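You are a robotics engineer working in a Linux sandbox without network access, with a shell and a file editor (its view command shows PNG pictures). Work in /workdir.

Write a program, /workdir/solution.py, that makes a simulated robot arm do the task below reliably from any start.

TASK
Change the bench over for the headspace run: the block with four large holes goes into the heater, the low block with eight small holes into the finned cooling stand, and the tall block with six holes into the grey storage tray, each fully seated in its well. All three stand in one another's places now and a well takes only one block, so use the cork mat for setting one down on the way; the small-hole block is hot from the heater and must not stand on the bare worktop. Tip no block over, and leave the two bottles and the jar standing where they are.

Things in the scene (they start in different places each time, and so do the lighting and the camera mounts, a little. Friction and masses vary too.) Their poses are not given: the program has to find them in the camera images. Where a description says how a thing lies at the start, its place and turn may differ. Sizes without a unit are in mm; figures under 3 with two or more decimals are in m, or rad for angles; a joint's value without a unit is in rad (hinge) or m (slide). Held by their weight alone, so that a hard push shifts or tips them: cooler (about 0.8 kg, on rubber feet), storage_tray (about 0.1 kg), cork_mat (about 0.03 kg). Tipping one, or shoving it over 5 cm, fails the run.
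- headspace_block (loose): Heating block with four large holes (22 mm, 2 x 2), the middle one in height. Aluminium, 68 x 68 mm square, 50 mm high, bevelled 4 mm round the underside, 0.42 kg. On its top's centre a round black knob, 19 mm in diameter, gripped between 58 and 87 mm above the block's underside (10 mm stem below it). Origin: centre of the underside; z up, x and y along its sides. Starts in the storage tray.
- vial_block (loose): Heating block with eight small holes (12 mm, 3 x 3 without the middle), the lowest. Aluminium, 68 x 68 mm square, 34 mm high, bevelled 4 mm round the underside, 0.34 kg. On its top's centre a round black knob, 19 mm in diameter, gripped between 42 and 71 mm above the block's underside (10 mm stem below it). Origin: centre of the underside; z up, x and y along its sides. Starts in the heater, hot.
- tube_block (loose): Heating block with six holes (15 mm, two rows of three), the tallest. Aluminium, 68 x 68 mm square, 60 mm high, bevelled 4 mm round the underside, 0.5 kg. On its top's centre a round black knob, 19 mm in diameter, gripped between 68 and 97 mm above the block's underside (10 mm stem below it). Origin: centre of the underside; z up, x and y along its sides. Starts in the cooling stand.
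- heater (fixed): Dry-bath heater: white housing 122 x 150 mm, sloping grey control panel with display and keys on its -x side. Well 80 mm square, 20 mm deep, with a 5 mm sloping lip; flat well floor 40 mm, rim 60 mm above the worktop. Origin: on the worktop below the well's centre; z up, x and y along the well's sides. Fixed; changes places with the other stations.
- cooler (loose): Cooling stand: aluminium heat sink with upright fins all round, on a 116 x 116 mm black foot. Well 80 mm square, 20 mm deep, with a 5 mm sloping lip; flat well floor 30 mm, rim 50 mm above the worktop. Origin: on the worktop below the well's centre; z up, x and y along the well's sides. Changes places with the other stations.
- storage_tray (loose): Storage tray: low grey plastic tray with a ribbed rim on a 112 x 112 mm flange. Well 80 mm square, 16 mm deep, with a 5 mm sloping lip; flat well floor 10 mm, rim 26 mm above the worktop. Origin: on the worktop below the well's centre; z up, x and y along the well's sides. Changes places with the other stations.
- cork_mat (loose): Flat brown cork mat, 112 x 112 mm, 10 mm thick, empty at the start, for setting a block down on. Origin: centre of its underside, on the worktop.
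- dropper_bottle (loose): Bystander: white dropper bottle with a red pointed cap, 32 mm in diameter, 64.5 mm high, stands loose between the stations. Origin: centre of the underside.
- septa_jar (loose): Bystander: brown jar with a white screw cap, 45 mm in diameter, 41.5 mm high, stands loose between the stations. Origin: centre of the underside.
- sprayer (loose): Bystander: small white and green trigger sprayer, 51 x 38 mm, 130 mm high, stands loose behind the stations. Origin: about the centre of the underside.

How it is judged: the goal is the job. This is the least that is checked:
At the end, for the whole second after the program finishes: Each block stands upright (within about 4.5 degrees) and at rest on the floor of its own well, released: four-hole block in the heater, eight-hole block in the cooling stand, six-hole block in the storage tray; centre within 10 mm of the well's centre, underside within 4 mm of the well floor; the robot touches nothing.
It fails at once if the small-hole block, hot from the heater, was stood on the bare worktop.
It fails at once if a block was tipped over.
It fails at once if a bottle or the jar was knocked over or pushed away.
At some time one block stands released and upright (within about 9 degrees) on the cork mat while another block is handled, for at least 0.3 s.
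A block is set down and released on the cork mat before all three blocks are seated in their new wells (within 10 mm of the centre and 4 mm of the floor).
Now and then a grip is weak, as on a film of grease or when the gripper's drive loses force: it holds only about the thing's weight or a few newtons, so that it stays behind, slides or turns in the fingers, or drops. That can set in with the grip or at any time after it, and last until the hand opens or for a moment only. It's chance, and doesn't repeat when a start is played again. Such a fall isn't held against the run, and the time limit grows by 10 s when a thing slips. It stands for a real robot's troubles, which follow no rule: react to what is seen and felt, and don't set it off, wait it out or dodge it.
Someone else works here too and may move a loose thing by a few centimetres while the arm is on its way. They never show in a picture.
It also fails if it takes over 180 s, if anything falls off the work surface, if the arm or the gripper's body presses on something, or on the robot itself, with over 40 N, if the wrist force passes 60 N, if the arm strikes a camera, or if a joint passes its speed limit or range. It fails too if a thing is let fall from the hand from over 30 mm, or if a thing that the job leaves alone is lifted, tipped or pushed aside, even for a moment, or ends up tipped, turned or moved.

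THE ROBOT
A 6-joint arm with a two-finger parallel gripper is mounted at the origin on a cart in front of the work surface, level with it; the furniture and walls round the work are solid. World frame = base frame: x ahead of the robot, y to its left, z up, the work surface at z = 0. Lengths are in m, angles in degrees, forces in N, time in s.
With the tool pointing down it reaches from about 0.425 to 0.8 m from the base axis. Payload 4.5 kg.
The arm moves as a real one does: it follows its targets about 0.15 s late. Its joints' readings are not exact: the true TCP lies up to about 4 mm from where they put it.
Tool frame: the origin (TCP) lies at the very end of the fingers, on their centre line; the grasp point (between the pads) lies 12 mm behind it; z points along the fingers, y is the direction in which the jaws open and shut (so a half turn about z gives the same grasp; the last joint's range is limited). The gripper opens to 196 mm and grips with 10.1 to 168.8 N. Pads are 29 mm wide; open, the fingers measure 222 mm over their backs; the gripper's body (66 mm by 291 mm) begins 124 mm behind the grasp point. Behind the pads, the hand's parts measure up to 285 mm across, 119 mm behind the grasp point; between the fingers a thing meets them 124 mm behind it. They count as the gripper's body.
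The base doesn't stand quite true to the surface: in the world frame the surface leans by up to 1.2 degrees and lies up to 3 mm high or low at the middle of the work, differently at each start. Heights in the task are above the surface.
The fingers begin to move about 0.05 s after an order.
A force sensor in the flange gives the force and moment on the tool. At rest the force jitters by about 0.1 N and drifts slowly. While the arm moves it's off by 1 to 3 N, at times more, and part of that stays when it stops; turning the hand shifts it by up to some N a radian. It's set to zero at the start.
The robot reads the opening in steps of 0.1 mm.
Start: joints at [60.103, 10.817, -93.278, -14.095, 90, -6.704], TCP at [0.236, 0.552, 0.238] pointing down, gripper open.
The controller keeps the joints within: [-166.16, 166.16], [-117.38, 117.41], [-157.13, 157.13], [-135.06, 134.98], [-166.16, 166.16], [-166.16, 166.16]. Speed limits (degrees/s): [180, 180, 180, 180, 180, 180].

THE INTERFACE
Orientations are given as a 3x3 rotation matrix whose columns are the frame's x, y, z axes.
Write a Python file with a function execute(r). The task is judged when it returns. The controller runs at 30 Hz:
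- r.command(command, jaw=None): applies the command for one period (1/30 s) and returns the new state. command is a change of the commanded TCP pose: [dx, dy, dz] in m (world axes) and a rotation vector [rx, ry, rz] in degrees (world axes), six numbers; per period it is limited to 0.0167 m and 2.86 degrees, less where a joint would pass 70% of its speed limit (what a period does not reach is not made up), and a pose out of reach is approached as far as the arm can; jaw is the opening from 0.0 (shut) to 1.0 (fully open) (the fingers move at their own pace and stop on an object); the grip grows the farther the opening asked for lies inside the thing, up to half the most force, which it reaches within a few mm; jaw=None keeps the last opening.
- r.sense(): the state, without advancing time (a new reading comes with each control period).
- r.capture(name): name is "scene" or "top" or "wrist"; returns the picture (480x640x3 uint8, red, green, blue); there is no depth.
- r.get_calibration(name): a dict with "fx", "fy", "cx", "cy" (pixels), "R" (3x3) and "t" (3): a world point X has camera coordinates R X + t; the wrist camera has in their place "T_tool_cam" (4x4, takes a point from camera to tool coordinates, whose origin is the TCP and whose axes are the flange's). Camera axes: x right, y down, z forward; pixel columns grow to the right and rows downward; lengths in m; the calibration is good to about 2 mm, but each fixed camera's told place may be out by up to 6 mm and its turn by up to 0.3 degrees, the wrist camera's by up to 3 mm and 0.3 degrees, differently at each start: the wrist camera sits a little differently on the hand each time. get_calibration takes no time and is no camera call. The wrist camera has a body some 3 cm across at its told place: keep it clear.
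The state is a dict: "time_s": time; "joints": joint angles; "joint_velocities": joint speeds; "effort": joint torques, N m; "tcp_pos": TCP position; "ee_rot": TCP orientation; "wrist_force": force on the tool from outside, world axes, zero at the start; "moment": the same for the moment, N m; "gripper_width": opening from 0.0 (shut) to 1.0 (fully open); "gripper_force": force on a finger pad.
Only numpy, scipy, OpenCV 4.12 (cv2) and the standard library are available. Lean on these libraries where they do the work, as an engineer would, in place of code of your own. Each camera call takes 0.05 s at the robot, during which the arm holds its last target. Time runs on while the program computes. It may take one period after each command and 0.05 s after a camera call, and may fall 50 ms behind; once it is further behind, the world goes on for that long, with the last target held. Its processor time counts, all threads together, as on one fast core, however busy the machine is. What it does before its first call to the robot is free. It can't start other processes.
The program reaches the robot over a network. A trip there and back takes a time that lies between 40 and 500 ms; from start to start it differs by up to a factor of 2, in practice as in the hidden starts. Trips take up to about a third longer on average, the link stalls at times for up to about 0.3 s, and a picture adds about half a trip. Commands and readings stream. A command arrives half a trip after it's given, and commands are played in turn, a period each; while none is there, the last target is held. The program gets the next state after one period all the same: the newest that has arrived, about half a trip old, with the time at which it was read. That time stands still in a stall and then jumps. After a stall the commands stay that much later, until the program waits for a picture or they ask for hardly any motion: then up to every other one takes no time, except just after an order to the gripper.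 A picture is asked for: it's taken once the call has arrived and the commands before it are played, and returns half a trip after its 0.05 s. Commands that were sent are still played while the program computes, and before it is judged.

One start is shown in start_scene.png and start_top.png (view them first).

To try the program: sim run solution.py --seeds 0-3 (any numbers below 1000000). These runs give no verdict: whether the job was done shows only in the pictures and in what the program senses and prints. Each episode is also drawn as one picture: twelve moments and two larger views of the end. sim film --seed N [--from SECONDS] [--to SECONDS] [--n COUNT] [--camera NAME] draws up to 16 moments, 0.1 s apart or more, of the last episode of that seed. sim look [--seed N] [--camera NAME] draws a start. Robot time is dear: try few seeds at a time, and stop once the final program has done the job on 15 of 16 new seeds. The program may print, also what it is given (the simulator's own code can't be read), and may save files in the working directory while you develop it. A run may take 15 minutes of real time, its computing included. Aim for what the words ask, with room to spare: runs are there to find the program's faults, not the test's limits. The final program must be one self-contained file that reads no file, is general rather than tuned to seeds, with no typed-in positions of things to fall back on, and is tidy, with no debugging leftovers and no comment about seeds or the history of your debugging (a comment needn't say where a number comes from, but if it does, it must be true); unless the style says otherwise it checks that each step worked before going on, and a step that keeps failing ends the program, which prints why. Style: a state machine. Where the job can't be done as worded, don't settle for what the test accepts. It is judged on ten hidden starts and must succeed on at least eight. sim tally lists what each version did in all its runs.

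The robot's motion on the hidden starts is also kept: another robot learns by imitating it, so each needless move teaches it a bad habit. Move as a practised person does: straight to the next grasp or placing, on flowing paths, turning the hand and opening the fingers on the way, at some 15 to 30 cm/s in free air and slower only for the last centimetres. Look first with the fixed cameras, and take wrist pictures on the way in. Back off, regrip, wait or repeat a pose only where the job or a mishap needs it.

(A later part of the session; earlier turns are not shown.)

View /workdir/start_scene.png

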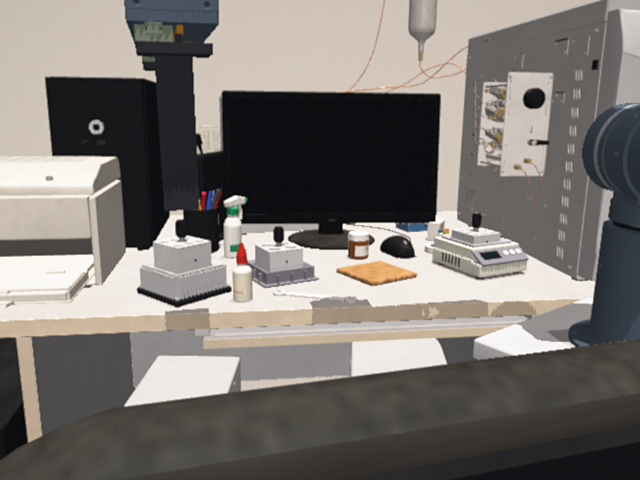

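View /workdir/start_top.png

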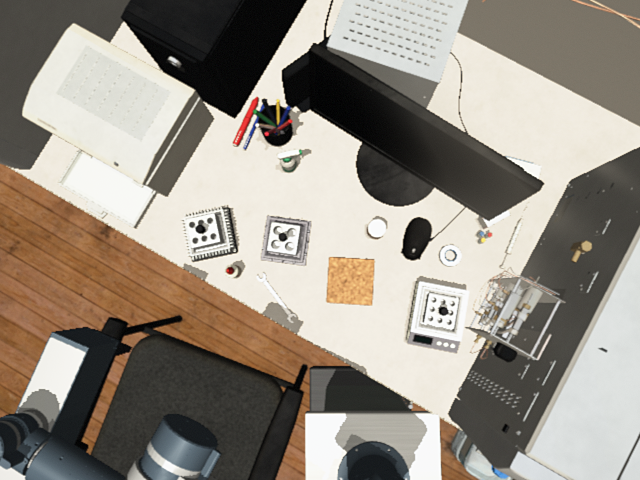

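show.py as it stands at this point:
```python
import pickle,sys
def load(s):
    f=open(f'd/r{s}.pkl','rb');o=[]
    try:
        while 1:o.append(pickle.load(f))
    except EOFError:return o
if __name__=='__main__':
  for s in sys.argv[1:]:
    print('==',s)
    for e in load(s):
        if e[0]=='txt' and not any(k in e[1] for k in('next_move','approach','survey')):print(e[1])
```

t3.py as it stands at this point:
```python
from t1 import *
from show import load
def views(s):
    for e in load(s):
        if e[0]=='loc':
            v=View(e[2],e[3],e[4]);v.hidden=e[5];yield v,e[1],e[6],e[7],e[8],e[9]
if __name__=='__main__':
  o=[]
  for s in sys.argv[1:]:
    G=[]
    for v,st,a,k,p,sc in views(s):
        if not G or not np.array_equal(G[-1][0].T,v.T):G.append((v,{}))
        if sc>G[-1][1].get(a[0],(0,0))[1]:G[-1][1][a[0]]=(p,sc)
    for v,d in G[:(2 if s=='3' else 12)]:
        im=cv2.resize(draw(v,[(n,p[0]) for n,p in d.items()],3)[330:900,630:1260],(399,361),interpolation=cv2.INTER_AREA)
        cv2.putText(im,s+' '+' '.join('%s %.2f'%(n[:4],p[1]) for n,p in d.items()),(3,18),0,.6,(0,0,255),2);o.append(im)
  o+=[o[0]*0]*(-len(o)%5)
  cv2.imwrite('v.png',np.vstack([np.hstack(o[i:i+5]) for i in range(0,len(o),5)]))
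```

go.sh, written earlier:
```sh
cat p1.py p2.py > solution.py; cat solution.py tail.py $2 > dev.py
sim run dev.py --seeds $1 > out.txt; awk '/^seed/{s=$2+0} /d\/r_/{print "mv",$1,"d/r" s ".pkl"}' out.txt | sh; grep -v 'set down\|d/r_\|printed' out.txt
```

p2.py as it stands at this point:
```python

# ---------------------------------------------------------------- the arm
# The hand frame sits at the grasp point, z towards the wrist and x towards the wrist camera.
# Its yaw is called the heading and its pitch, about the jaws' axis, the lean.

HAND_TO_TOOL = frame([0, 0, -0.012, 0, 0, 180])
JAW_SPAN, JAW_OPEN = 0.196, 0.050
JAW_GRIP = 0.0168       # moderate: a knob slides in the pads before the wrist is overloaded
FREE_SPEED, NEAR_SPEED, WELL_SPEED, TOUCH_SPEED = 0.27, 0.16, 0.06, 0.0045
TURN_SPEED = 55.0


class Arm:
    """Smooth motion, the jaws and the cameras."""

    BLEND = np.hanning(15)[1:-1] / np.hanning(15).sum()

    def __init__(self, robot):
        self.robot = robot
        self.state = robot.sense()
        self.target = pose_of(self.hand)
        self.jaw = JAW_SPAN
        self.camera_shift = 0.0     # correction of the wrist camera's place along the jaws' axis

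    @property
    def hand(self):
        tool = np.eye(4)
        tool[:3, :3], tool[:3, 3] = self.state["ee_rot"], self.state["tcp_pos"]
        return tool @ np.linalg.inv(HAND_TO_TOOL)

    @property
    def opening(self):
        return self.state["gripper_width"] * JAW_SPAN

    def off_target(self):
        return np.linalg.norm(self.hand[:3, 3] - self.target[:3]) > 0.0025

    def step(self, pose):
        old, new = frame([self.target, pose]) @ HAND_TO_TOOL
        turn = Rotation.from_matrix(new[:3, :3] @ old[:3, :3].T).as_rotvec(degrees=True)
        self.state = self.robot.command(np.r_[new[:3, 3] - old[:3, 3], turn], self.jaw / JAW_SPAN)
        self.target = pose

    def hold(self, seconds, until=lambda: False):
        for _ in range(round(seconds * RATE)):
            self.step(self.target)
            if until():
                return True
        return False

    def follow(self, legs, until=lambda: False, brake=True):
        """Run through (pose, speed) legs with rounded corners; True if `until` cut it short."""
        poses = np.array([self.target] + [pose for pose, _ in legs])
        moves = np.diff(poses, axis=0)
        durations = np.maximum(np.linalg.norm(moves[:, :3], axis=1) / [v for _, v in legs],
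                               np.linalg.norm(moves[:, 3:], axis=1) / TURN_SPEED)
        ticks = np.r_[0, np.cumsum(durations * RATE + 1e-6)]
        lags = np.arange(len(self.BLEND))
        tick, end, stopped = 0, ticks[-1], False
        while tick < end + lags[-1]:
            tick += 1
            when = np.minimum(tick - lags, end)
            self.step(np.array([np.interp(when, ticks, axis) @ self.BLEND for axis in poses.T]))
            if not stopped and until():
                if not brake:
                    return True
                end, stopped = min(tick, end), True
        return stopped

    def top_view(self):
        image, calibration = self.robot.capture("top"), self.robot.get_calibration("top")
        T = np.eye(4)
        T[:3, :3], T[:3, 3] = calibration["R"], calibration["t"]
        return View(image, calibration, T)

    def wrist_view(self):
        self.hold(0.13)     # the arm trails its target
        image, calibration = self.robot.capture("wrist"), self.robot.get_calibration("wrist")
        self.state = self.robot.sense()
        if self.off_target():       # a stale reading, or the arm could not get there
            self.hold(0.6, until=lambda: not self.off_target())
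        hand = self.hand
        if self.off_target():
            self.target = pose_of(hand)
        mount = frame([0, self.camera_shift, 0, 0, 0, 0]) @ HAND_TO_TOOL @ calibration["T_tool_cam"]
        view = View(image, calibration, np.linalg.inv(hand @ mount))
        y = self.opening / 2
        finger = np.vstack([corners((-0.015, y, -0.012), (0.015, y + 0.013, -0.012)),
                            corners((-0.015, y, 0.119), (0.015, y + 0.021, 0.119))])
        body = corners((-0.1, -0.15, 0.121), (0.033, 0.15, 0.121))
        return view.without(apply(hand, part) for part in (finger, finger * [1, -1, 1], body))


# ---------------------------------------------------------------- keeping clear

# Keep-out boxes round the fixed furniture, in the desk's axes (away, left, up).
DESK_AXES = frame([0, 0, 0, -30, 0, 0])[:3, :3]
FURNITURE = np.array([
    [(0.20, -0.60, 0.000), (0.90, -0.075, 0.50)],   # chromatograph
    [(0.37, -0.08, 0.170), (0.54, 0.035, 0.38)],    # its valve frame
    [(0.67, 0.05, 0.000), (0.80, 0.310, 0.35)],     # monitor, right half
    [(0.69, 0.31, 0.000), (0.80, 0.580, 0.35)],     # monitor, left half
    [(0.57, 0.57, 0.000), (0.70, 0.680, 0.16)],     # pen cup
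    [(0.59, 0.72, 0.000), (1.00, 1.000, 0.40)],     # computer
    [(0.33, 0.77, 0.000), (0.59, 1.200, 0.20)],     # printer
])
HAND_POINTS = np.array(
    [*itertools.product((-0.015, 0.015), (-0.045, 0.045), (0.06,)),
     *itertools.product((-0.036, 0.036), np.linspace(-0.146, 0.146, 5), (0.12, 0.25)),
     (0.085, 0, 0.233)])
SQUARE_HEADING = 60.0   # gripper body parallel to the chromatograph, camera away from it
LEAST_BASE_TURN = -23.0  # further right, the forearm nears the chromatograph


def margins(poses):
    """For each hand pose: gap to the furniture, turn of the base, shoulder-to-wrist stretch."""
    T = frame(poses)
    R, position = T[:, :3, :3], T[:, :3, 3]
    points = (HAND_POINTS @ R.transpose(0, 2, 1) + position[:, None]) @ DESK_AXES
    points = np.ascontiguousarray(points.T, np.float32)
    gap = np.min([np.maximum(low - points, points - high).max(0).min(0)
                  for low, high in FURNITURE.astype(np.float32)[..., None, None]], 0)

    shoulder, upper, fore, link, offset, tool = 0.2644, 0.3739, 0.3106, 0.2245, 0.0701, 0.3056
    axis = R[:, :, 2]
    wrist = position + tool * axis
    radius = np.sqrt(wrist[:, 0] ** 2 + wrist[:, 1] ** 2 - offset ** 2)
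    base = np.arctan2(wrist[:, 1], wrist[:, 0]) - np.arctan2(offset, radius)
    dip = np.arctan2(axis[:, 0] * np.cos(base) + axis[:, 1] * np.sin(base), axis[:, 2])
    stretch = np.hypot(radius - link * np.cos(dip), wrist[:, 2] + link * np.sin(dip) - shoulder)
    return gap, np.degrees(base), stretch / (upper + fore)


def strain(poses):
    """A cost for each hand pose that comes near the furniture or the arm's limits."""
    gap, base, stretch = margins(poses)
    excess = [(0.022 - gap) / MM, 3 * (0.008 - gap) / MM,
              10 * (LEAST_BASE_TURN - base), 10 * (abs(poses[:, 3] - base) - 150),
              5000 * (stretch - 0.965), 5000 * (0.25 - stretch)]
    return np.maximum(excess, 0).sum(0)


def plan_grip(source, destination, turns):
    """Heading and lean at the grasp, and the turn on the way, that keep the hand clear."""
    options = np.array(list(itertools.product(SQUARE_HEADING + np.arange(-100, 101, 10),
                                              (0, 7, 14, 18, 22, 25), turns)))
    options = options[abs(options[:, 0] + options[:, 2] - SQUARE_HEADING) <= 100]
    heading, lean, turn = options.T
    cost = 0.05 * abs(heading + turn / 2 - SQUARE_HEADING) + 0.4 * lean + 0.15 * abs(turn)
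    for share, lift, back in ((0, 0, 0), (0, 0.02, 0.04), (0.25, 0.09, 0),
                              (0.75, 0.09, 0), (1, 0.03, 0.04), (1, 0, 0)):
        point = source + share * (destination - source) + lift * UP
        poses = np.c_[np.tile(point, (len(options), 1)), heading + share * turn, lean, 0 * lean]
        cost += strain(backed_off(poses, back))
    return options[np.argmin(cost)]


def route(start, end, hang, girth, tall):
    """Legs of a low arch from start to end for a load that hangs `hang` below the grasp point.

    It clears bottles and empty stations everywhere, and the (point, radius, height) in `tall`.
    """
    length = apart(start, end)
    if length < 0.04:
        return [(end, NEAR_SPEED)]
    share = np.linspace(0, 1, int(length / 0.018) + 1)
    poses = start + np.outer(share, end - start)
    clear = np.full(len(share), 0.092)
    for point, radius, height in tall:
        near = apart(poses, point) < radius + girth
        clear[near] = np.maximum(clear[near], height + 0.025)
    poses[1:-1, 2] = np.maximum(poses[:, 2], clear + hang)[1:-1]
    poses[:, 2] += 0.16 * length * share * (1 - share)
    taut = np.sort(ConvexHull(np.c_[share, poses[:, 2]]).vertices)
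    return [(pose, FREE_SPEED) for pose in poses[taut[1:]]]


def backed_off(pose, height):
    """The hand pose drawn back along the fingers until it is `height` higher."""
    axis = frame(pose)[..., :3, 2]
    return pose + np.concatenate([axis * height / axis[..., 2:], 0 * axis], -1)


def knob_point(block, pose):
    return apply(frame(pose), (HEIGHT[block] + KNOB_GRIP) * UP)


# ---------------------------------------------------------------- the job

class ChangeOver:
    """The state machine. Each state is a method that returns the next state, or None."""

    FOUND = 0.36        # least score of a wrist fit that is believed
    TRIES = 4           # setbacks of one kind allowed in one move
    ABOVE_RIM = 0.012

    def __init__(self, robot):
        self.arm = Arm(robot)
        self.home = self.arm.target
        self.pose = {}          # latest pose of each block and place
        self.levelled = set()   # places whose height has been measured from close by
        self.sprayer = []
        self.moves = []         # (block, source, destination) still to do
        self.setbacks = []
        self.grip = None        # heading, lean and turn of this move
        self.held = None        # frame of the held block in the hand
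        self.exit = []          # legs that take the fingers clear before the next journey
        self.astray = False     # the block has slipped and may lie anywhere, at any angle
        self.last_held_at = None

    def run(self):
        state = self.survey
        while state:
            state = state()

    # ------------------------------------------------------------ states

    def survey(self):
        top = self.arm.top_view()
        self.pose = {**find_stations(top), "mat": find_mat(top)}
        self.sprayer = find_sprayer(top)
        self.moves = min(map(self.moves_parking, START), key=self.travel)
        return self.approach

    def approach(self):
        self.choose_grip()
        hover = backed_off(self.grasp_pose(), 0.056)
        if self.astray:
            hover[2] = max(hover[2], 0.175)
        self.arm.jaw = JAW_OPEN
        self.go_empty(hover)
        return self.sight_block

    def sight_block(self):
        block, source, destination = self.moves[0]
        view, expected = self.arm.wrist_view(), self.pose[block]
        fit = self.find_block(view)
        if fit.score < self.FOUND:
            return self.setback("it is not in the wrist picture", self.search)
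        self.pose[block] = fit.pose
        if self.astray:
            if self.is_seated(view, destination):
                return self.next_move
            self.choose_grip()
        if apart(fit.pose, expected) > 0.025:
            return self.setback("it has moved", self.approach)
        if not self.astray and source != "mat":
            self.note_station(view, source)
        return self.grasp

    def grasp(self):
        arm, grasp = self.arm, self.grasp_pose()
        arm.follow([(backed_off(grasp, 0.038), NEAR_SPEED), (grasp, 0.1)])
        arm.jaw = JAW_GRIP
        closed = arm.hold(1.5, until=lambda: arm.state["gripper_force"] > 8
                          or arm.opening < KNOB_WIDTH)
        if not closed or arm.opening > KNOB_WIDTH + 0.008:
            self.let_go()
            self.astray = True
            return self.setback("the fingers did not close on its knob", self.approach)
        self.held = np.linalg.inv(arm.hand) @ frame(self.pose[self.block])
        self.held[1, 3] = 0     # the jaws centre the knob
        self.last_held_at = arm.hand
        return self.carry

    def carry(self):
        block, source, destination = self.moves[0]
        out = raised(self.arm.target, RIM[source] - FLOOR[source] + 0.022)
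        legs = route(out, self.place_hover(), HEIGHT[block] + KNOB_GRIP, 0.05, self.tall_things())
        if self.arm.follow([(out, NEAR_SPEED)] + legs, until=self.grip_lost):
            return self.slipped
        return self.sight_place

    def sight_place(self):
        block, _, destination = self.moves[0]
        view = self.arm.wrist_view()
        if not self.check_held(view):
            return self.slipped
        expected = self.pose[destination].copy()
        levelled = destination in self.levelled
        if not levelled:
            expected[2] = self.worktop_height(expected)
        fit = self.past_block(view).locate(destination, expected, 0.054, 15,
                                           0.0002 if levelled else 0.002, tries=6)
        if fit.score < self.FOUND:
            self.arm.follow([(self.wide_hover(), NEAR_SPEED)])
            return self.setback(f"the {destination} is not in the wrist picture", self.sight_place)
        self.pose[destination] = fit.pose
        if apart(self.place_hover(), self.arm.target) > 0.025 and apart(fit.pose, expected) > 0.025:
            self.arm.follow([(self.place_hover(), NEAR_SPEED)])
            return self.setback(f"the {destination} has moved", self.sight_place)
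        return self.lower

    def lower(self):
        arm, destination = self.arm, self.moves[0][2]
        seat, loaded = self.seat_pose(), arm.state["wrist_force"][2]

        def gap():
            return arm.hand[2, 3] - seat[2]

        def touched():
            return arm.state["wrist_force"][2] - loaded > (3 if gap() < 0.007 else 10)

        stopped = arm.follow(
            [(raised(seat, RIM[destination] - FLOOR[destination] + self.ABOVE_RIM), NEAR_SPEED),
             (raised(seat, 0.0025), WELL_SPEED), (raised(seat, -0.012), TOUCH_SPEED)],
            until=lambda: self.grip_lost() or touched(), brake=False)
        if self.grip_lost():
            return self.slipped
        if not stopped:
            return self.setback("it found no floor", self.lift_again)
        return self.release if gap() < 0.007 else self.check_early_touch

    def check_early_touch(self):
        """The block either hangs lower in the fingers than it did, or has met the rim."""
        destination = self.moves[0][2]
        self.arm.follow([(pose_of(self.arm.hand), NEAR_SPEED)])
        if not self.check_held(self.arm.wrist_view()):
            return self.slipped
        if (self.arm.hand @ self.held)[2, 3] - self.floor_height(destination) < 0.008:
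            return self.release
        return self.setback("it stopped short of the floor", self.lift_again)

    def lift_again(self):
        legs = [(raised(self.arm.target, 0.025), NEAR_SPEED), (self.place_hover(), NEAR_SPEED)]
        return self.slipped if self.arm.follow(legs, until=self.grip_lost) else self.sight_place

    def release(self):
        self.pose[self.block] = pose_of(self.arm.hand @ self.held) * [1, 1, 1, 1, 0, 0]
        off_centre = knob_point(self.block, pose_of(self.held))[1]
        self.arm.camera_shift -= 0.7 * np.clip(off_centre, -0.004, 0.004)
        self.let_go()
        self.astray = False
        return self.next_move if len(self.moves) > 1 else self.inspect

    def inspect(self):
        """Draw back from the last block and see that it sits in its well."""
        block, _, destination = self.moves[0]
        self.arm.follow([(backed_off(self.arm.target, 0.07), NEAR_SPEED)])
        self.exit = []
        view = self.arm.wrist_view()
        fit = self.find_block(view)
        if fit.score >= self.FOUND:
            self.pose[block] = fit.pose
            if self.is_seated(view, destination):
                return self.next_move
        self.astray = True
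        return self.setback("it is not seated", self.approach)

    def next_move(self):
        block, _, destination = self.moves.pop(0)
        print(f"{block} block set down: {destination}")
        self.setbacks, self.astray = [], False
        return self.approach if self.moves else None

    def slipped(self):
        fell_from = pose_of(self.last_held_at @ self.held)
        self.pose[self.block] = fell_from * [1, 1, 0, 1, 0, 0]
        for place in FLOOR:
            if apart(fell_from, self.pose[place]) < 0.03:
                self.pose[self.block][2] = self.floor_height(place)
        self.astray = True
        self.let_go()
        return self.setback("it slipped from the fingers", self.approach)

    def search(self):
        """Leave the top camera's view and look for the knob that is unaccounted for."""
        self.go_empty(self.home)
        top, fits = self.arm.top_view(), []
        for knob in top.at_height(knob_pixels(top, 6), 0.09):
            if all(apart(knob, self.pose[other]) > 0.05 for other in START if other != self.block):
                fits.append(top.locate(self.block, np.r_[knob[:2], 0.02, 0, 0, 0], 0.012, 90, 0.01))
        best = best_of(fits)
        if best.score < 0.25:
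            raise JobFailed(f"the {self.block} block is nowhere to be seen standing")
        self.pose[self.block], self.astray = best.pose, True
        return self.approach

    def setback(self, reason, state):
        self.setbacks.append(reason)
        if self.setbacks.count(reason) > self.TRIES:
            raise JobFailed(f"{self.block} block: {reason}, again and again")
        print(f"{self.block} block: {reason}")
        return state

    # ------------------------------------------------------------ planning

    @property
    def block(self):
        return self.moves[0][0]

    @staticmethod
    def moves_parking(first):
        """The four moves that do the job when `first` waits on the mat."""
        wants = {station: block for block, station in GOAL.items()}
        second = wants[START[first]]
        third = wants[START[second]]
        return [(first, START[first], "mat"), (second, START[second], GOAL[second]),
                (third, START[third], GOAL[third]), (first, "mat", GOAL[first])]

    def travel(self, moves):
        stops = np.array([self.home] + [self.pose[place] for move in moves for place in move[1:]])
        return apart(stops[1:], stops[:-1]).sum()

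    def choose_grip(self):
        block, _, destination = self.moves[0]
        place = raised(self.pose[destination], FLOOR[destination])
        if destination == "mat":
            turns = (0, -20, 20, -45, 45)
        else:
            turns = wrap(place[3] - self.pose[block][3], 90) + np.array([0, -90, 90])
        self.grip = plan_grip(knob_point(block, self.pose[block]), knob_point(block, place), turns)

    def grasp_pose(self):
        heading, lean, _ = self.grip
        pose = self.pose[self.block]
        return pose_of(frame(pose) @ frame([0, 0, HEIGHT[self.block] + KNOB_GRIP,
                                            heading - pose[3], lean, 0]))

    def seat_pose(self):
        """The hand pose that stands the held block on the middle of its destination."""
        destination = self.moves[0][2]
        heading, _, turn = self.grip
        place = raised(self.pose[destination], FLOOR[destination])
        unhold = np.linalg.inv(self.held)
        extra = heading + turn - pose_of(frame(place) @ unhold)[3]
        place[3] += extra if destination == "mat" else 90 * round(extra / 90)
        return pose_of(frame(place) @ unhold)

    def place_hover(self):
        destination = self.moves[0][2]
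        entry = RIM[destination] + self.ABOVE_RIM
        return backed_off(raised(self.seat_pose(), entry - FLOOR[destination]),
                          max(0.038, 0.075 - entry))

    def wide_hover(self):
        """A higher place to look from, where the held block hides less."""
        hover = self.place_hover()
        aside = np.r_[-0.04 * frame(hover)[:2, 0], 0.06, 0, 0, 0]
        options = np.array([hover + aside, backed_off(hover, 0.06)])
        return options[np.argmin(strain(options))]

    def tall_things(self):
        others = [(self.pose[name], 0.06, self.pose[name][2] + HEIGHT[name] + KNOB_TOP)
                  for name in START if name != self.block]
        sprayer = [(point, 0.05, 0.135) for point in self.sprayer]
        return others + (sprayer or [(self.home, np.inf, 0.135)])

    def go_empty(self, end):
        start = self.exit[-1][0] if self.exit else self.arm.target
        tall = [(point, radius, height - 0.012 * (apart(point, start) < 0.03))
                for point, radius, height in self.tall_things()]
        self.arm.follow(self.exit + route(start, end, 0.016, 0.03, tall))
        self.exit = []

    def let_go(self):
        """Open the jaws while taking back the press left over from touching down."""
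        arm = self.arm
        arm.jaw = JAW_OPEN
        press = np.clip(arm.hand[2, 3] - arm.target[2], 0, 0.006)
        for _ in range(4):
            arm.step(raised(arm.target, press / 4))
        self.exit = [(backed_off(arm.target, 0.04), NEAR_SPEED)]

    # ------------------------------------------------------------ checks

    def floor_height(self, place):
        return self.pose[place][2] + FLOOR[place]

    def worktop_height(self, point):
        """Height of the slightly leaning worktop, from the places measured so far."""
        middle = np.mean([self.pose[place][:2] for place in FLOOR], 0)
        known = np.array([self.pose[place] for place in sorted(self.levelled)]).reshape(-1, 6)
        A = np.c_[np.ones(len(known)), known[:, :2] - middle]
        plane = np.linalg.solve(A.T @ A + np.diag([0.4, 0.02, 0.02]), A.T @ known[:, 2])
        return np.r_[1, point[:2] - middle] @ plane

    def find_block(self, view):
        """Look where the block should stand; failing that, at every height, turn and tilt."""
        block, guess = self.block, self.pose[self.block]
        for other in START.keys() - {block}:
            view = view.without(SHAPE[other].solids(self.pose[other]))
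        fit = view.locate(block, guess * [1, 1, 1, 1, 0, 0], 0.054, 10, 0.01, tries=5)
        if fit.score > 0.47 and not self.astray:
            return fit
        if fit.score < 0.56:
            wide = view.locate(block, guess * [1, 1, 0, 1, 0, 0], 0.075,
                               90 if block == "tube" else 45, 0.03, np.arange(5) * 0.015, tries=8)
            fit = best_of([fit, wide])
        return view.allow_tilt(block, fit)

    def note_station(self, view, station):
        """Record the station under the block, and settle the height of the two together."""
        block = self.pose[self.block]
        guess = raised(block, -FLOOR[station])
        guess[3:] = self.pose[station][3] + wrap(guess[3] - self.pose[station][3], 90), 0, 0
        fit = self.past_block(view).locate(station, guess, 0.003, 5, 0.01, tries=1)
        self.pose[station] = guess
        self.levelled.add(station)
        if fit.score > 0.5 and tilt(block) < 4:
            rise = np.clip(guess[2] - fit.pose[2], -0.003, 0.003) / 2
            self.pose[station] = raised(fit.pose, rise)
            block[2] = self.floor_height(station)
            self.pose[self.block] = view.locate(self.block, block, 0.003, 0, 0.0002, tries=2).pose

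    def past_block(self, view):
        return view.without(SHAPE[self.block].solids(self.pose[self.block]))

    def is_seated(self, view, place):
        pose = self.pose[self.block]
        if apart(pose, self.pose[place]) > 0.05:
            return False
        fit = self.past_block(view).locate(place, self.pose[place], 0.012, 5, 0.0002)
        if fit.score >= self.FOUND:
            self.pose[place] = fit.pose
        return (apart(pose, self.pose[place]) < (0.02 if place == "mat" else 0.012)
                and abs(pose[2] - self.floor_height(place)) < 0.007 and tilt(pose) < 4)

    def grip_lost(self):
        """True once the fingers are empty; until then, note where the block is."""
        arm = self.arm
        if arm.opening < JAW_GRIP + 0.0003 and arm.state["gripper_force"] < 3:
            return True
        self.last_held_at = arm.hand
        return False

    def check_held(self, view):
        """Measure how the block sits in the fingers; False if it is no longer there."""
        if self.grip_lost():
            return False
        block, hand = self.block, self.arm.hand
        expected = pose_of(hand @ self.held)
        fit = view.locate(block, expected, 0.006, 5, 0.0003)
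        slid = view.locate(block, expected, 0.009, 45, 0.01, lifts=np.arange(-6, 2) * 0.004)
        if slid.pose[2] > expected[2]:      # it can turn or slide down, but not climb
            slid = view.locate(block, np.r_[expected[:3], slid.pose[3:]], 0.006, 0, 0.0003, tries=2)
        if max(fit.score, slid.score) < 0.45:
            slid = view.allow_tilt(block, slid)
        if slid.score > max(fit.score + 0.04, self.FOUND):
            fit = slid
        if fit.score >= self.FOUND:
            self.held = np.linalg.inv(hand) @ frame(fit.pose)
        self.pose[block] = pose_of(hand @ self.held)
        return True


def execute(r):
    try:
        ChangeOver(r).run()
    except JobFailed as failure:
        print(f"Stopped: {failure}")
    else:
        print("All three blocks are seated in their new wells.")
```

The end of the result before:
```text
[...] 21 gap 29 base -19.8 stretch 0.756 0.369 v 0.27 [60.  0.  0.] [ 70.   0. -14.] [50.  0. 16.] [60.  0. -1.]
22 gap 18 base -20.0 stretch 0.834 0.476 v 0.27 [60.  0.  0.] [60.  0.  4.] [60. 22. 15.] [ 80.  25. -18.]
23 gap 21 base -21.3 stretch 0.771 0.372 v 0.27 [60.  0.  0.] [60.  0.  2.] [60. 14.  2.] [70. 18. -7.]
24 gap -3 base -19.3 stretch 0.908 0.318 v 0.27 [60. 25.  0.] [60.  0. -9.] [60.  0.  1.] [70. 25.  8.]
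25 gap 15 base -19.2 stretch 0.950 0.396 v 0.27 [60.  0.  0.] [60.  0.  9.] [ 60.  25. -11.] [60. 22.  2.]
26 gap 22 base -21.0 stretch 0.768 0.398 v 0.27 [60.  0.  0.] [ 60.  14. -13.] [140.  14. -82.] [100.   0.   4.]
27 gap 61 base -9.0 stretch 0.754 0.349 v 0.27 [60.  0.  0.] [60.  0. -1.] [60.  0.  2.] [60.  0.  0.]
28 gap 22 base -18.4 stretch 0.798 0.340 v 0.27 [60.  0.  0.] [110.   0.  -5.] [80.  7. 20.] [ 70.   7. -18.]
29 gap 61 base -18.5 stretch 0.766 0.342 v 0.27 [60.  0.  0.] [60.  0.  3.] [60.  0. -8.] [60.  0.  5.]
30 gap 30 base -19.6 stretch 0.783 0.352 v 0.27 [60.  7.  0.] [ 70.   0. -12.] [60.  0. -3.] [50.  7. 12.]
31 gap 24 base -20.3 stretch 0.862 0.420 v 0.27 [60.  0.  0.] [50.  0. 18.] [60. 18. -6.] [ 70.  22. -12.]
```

```bash
cd /workdir; python3 - <<'E'
s=open('p2.py').read()
s=s.replace('''        out = raised(self.arm.target, RIM[source] - FLOOR[source] + 0.022)
''','''        rise = RIM[source] - FLOOR[source] + 0.022
        if apart(self.pose[block], self.pose[source]) > 0.02:   # it may stand against something
            rise = max(rise, 0.08 - self.pose[block][2])
        out = raised(self.arm.target, rise)
''')
s=s.replace('''        if not self.astray and source != "mat":
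            self.note_station(view, source)
''','''        if not self.astray and source != "mat":
            self.note_station(view, source)
''')
open('p2.py','w').write(s)
E
cat > drop.py <<'E'

_e2=execute
def execute(r):
    import inspect
    st=Arm.step; n={}; J=[]; left=[0]
    ini=ChangeOver.__init__
    def init(j,r): ini(j,r); J.append(j)
    ChangeOver.__init__=init
    def step(a,p):
        j=J[0]; who=inspect.currentframe().f_back.f_back.f_back.f_code.co_name; m=len(j.moves)
        if m not in n and m:
            d=apart(p,j.pose[j.moves[0][2]])
            if (m in(4,1) and who=='lower' and (m==4 or p[2]<j.seat_pose()[2]+.055)) or (m==3 and who=='carry' and d<.012) or (m==2 and who=='carry' and d<.07): n[m]=1; left[0]=6
        k=a.jaw
        if left[0]: left[0]-=1; a.jaw=.0185
        st(a,p); a.jaw=k
    Arm.step=step
    _e2(r)
E
for s in 20 24 7; do sh go.sh $s drop.py; done; python3 show.py 20 24 7 | grep -B1 -A14 slipped; python3 t3.py 20 24 7
```

View /workdir/v.png

```text
seed 20: stopped at 9.15 s: the force at the wrist passed 60 N (9.15 s, 0.57 s of it while the program computed)
  peaks (forces smoothed over 0.04 s; joint_speed as a share of its limit): {'wrist_N': 62.85, 'joint_speed': 0.23}
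    tube block: it slipped from the fingers
seed 20 drawn, picture: /workdir/pics/film_51_20.png
1 run
seed 24: ran (75.89 s, 12.57 s of it while the program computed)
  peaks (forces smoothed over 0.04 s; joint_speed as a share of its limit): {'wrist_N': 14.64, 'joint_speed': 0.31}
    tube block: it slipped from the fingers
    tube block: it is not in the wrist picture
    vial block: it slipped from the fingers
    headspace block: it slipped from the fingers
    headspace block: it slipped from the fingers
    headspace block: it has moved
    headspace block: it has moved
    headspace block: it is not in the wrist picture
    headspace block: it has moved
    headspace block: it slipped from the fingers
    headspace block: it slipped from the fingers
    Stopped: headspace block: it slipped from the fingers, again and again
seed 24 drawn, picture: /workdir/pics/film_52_24.png
1 run
seed 7: ran (59.42 s, 4.83 s of it while the program computed)
  peaks (forces smoothed over 0.04 s; joint_speed as a share of its limit): {'wrist_N': 55.75, 'joint_speed': 0.36}
    headspace block: it slipped from the fingers
    headspace block: it has moved
    tube block: it slipped from the fingers
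    vial block: it slipped from the fingers
    vial block: it has moved
    headspace block: it slipped from the fingers
    headspace block: it slipped from the fingers
    headspace block: it slipped from the fingers
    All three blocks are seated in their new wells.
seed 7 drawn, picture: /workdir/pics/film_53_7.png
1 run
8.0 lower held [  0.1  -0.8 -85.6 -49.4   0.1  -0. ] w17.3 F25
8.8 slipped  w17.1 F0
== 24
2.6 sight_block  w50.0 F0
     tube [508.9 228.8  31.4 -10.4] d[ 5.6 -7.3  1.4 -0.6] 0.64
     cooler [510.2 229.5   4.6  -9.8] d[1.3 0.7 3.2 0.6] 0.67
     tube [509.4 229.7  33.  -10.3] d[ 0.4  0.9 -0.1  0.1] 0.64
3.2 grasp [60. 25.  0.] w50.0 F0
4.8 carry  w18.4 F1
7.2 sight_place  w17.4 F26
     tube [ 379.7 -166.9   75.7  -10.2] d[-1.9  0.6 -0.1  0.1] 0.58
     tube [ 379.9 -166.3   76.   -10.3] d[-1.7  1.2  0.1 -0.1] 0.60
     tube [ 379.7 -167.    75.7  -10.2] d[-1.9  0.6 -0.1  0.1] 0.58
     mat [ 372.7 -199.3   -5.5  -19.5] d[ 3.9 -9.8 -5.8 -0.5] 0.78
7.8 lower held [ 35.6   1.9 -78.  -71.9  -8.2  23.7] w17.4 F26
8.6 slipped  w17.1 F0
9.7 sight_block  w50.0 F0
     tube [ 397.6 -181.6    0.8  -19.1] d[ 17.9 -11.2  -3.7  -8.9] 0.28
     tube [ 397.6 -181.7    0.6  -19.1] d[ 17.9 -11.3   0.6  -8.9] 0.28
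10.3 search  w50.0 F0
     tube [350.2 -84.6   0.4  -9.6] d[ -1.3  -3.8 -19.6  -9.6] 0.64
     tube [388.1  64.6   8.   81.3] d[  1.9  -6.8 -12.   81.3] 0.21
     tube [795.4 224.9  24.3 -85.2] d[  7.5 -12.2   4.3 -85.2] 0.21
     tube [785.4 159.    9.2  51.5] d[ 19.2  10.9 -10.8  51.5] 0.17
18.5 sight_block  w50.0 F0
     tube [356.4 -89.3   2.1 -10.1] d[ 6.2 -4.8  1.7 -0.5] 0.44
     tube [359.4 -81.4  18.7  -9.6] d[ 9.2  3.2 18.7 -0.1] 0.44
19.2 grasp [60. 25.  0.] w50.0 F0
22.7 carry  w17.9 F1
24.1 sight_place  w17.4 F26
--
32.3 sight_place  w17.3 F25
33.0 slipped  w16.7 F0
34.0 sight_block  w50.0 F0
     vial [505.8 233.6  34.6  -9.4] d[10.  62.4 34.6 -2. ] 0.56
     vial [505.8 233.5  34.8  -9.4] d[10.  62.4 34.8 -2. ] 0.56
     cooler [510.4 227.3   3.2  -9.6] d[ 0.2 -2.2  0.1  0.2] 0.56
36.9 sight_block  w50.0 F0
     headspace [675.8 227.1  16.6  -1.8] d[ 7.2 -6.9  6.6 -0.6] 0.59
     tray [677.8 226.9   7.4  -2.5] d[ 2.  -0.2  0.8 -0.8] 0.69
     headspace [675.9 227.1  17.   -1.7] d[ 0.1 -0.  -0.   0.1] 0.58
37.5 grasp [60.  0.  1.] w50.0 F0
39.1 carry  w18.4 F0
40.2 slipped  w16.7 F0
41.6 sight_block  w50.0 F0
     headspace [673.9 227.3  15.5  -1.1] d[-0.1  1.1 -1.5  0.6] 0.64
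42.2 grasp [60.   0.   0.9] w50.0 F0
44.0 carry  w18.4 F0
45.9 sight_place  w18.4 F0
46.5 slipped  w16.7 F0
47.6 sight_block  w50.0 F0
     headspace [486.6  42.1  -9.6   0.1] d[-31.7 -38.7  -9.6   0.5] 0.41
     headspace [488.8 114.5  19.3   0.3] d[-29.5  33.6  19.3   0.7] 0.22
     heater [473.9  39.6  -2.    5.9] d[12.1 11.6 -0.   6.1] 0.23
50.0 sight_block  w50.0 F0
     headspace [409.4  51.1 -10.1  -1.5] d[-77.2   8.9  -0.5  -1.6] 0.36
     headspace [477.   39.8  42.2  -0.1] d[-9.6 -2.3 42.2 -0.2] 0.33
52.2 sight_block  w50.0 F0
     headspace [435.3  52.4  -0.7  -0.1] d[25.9  1.3  9.4  1.4] 0.28
     headspace [464.9  41.8  48.7  -0.4] d[55.5 -9.3 48.7  1.2] 0.33
52.8 search  w50.0 F0
     headspace [488.7 172.2   1.9  -7.8] d[  1.5   0.7 -18.1  -7.8] 0.33
     headspace [396.9  64.6 -11.5   0.4] d[ 10.7  -6.8 -31.5   0.4] 0.21
     headspace [796.3 227.8  31.8   0.3] d[ 8.3 -9.2 11.8  0.3] 0.21
--
64.1 carry  w17.9 F0
64.6 slipped  w16.7 F0
65.6 sight_block  w50.0 F0
     headspace [522.9 239.8  20.2 -10. ] d[  0.6 -13.7 -13.   -0.4] 0.40
     headspace [522.9 240.   21.4  -9.9] d[  0.6 -13.5  21.4  -0.3] 0.41
66.1 grasp [50.   0.  10.8] w50.0 F0
68.8 carry  w18.7 F0
69.3 slipped  w16.7 F0
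70.3 sight_block  w50.0 F0
     headspace [514.4 254.   36.4  -9.7] d[ 0.  18.5  3.3  1.2] 0.48
     headspace [525.3 251.7  -8.7  -9.6] d[10.9 16.1 -8.7  1.4] 0.43
70.9 grasp [60.   0.   9.5] w50.0 F0
73.6 carry  w18.4 F0
74.1 slipped  w16.7 F0
== 7
2.3 sight_block  w50.0 F0
     headspace [547.  335.8  19.1  -6.6] d[ 0.6 -2.7  9.1 -0.6] 0.54
     tray [546.8 334.1   9.9  -5.4] d[-0.2 -1.7  0.8  1.2] 0.67
     headspace [547.1 335.8  19.5  -6.6] d[ 0.  0. -0.  0.] 0.54
2.9 grasp [60.  0.  0.] w50.0 F0
4.3 carry  w17.9 F1
6.1 sight_place  w17.3 F24
     headspace [474.5  86.3  75.8  -6.6] d[-0.3 -0.1 -0.1 -0.1] 0.49
     headspace [474.4  86.1  74.2  -6.6] d[-0.4 -0.2 -1.7 -0. ] 0.50
     mat [472.9  83.1   2.3  -3.8] d[-1.3 -2.7 -1.1 -0.3] 0.83
6.5 lower held [ -1.    0.2 -75.9 -66.7   0.   -0.1] w17.3 F24
7.2 slipped  w17.1 F0
8.2 sight_block  w50.0 F0
     headspace [446.3 105.6  13.8   0.1] d[-29.   19.7   1.4   6.8] 0.58
     mat [471.8  84.2   2.3  -3.4] d[-1.1  1.   0.   0.3] 0.80
9.5 sight_block  w50.0 F0
     headspace [446.  105.9  13.7  -0.2] d[-0.4  0.3 -0.  -0.4] 0.59
     mat [471.4  84.2   2.3  -3.5] d[-0.4  0.  -0.  -0.1] 0.80
10.0 grasp [60.  0.  0.] w50.0 F0
11.8 carry  w17.8 F5
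12.8 sight_place  w17.3 F24
     headspace [471.3  85.1  77.5  -0. ] d[ 0.1  0.5 -0.   0.2] 0.52
     headspace [471.4  85.3  78.2   0.1] d[0.2 0.7 0.6 0.4] 0.51
     headspace [471.3  85.1  77.5  -0. ] d[ 0.1  0.5 -0.  -0.2] 0.52
     mat [472.7  83.8   2.9  -3.4] d[ 1.3 -0.4 -0.5  0.1] 0.83
13.4 lower held [ -0.    0.1 -75.9 -60.    0.1  -0. ] w17.3 F24
--
20.1 sight_place  w17.3 F24
20.7 slipped  w16.7 F0
21.7 sight_block  w50.0 F0
     tube [535.6 339.1  17.4  -8.1] d[-41.8  43.7  17.4  -5.7] 0.63
     tray [540.9 334.8   9.4  -6.8] d[-5.9  0.6 -0.1 -1.4] 0.65
24.4 sight_block  w50.0 F0
     vial [ 426.9 -117.7   40.8   -6.6] d[-2.4 -3.6  0.7 -0.1] 0.57
     heater [ 428.6 -116.5   -2.4   -6.5] d[ 1.7  1.2 -3.2  0.1] 0.67
     vial [ 426.6 -118.    39.1   -6.5] d[-0.3 -0.3  0.1  0.1] 0.56
25.0 grasp [50.   7.  13.8] w50.0 F0
26.5 carry  w18.1 F1
28.7 sight_place  w17.7 F0
29.2 slipped  w16.7 F0
30.2 sight_block  w50.0 F0
     vial [571.3 146.3   8.4   6.9] d[-67.5 -11.3   8.4   1.1] 0.50
     vial [570.9 146.2   6.8   6.8] d[-67.9 -11.4   6.8   1. ] 0.51
32.3 sight_block  w50.0 F0
     vial [570.6 147.6  13.5   7.7] d[-4.7  0.   5.5  0.4] 0.53
     vial [570.6 147.6  13.4   7.7] d[-4.7 -0.  13.4  0.4] 0.53
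32.8 grasp [60.   0.  -0.4] w50.0 F0
35.4 carry  w18.7 F0
36.7 sight_place  w17.2 F20
     vial [661.2 188.3 110.1   7. ] d[-0.1 -0.  -0.1 -0.3] 0.49
     vial [660.6 187.7 101.    6.9] d[-0.6 -0.6 -9.1 -0.4] 0.55
     cooler [661.7 188.4   9.7   7.2] d[ 0.2  0.1  0.  -0.1] 0.62
37.1 lower held [ -1.5   0.2 -69.  -52.7   0.1  -0. ] w17.2 F20
39.9 release gap -3.0 w17.2 F20
--
43.4 carry  w18.7 F0
44.6 slipped  w16.7 F0
45.9 sight_block  w50.0 F0
     headspace [474.1  85.6  12.8  -0.1] d[ 3.2  5.3 -0.1  0.2] 0.62
46.5 grasp [60.   7.  -6.4] w50.0 F0
48.2 carry  w18.7 F0
49.3 slipped  w16.7 F0
50.5 sight_block  w50.0 F0
     headspace [472.9  84.4  13.8   0. ] d[1.1 0.7 0.9 0.1] 0.60
51.0 grasp [60.   7.  -6.5] w50.0 F0
52.8 carry  w18.4 F0
54.2 sight_place  w17.3 F25
     headspace [ 430.9 -112.8  109.3   -6.3] d[-0.3 -0.5 -0.   0.1] 0.54
     headspace [ 430.9 -112.8  109.1   -6.3] d[-0.3 -0.5 -0.2  0.2] 0.54
     heater [ 428.9 -116.8   -0.9   -6.5] d[ 0.3 -0.3  0.  -0.1] 0.64
54.7 lower held [  7.8  -0.  -75.3 -60.   -3.5   6. ] w17.3 F25
55.6 slipped  w17.1 F0
56.5 sight_block  w50.0 F0
     headspace [ 424.8 -109.6   41.4   -6. ] d[-5.6  6.4  2.3  0.5] 0.51
     headspace [ 424.8 -109.6   41.4   -6. ] d[-5.6  6.4 41.4  0.5] 0.51
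     heater [ 429.4 -114.1   -0.9   -6.4] d[ 0.5  2.8 -0.   0.1] 0.53
```

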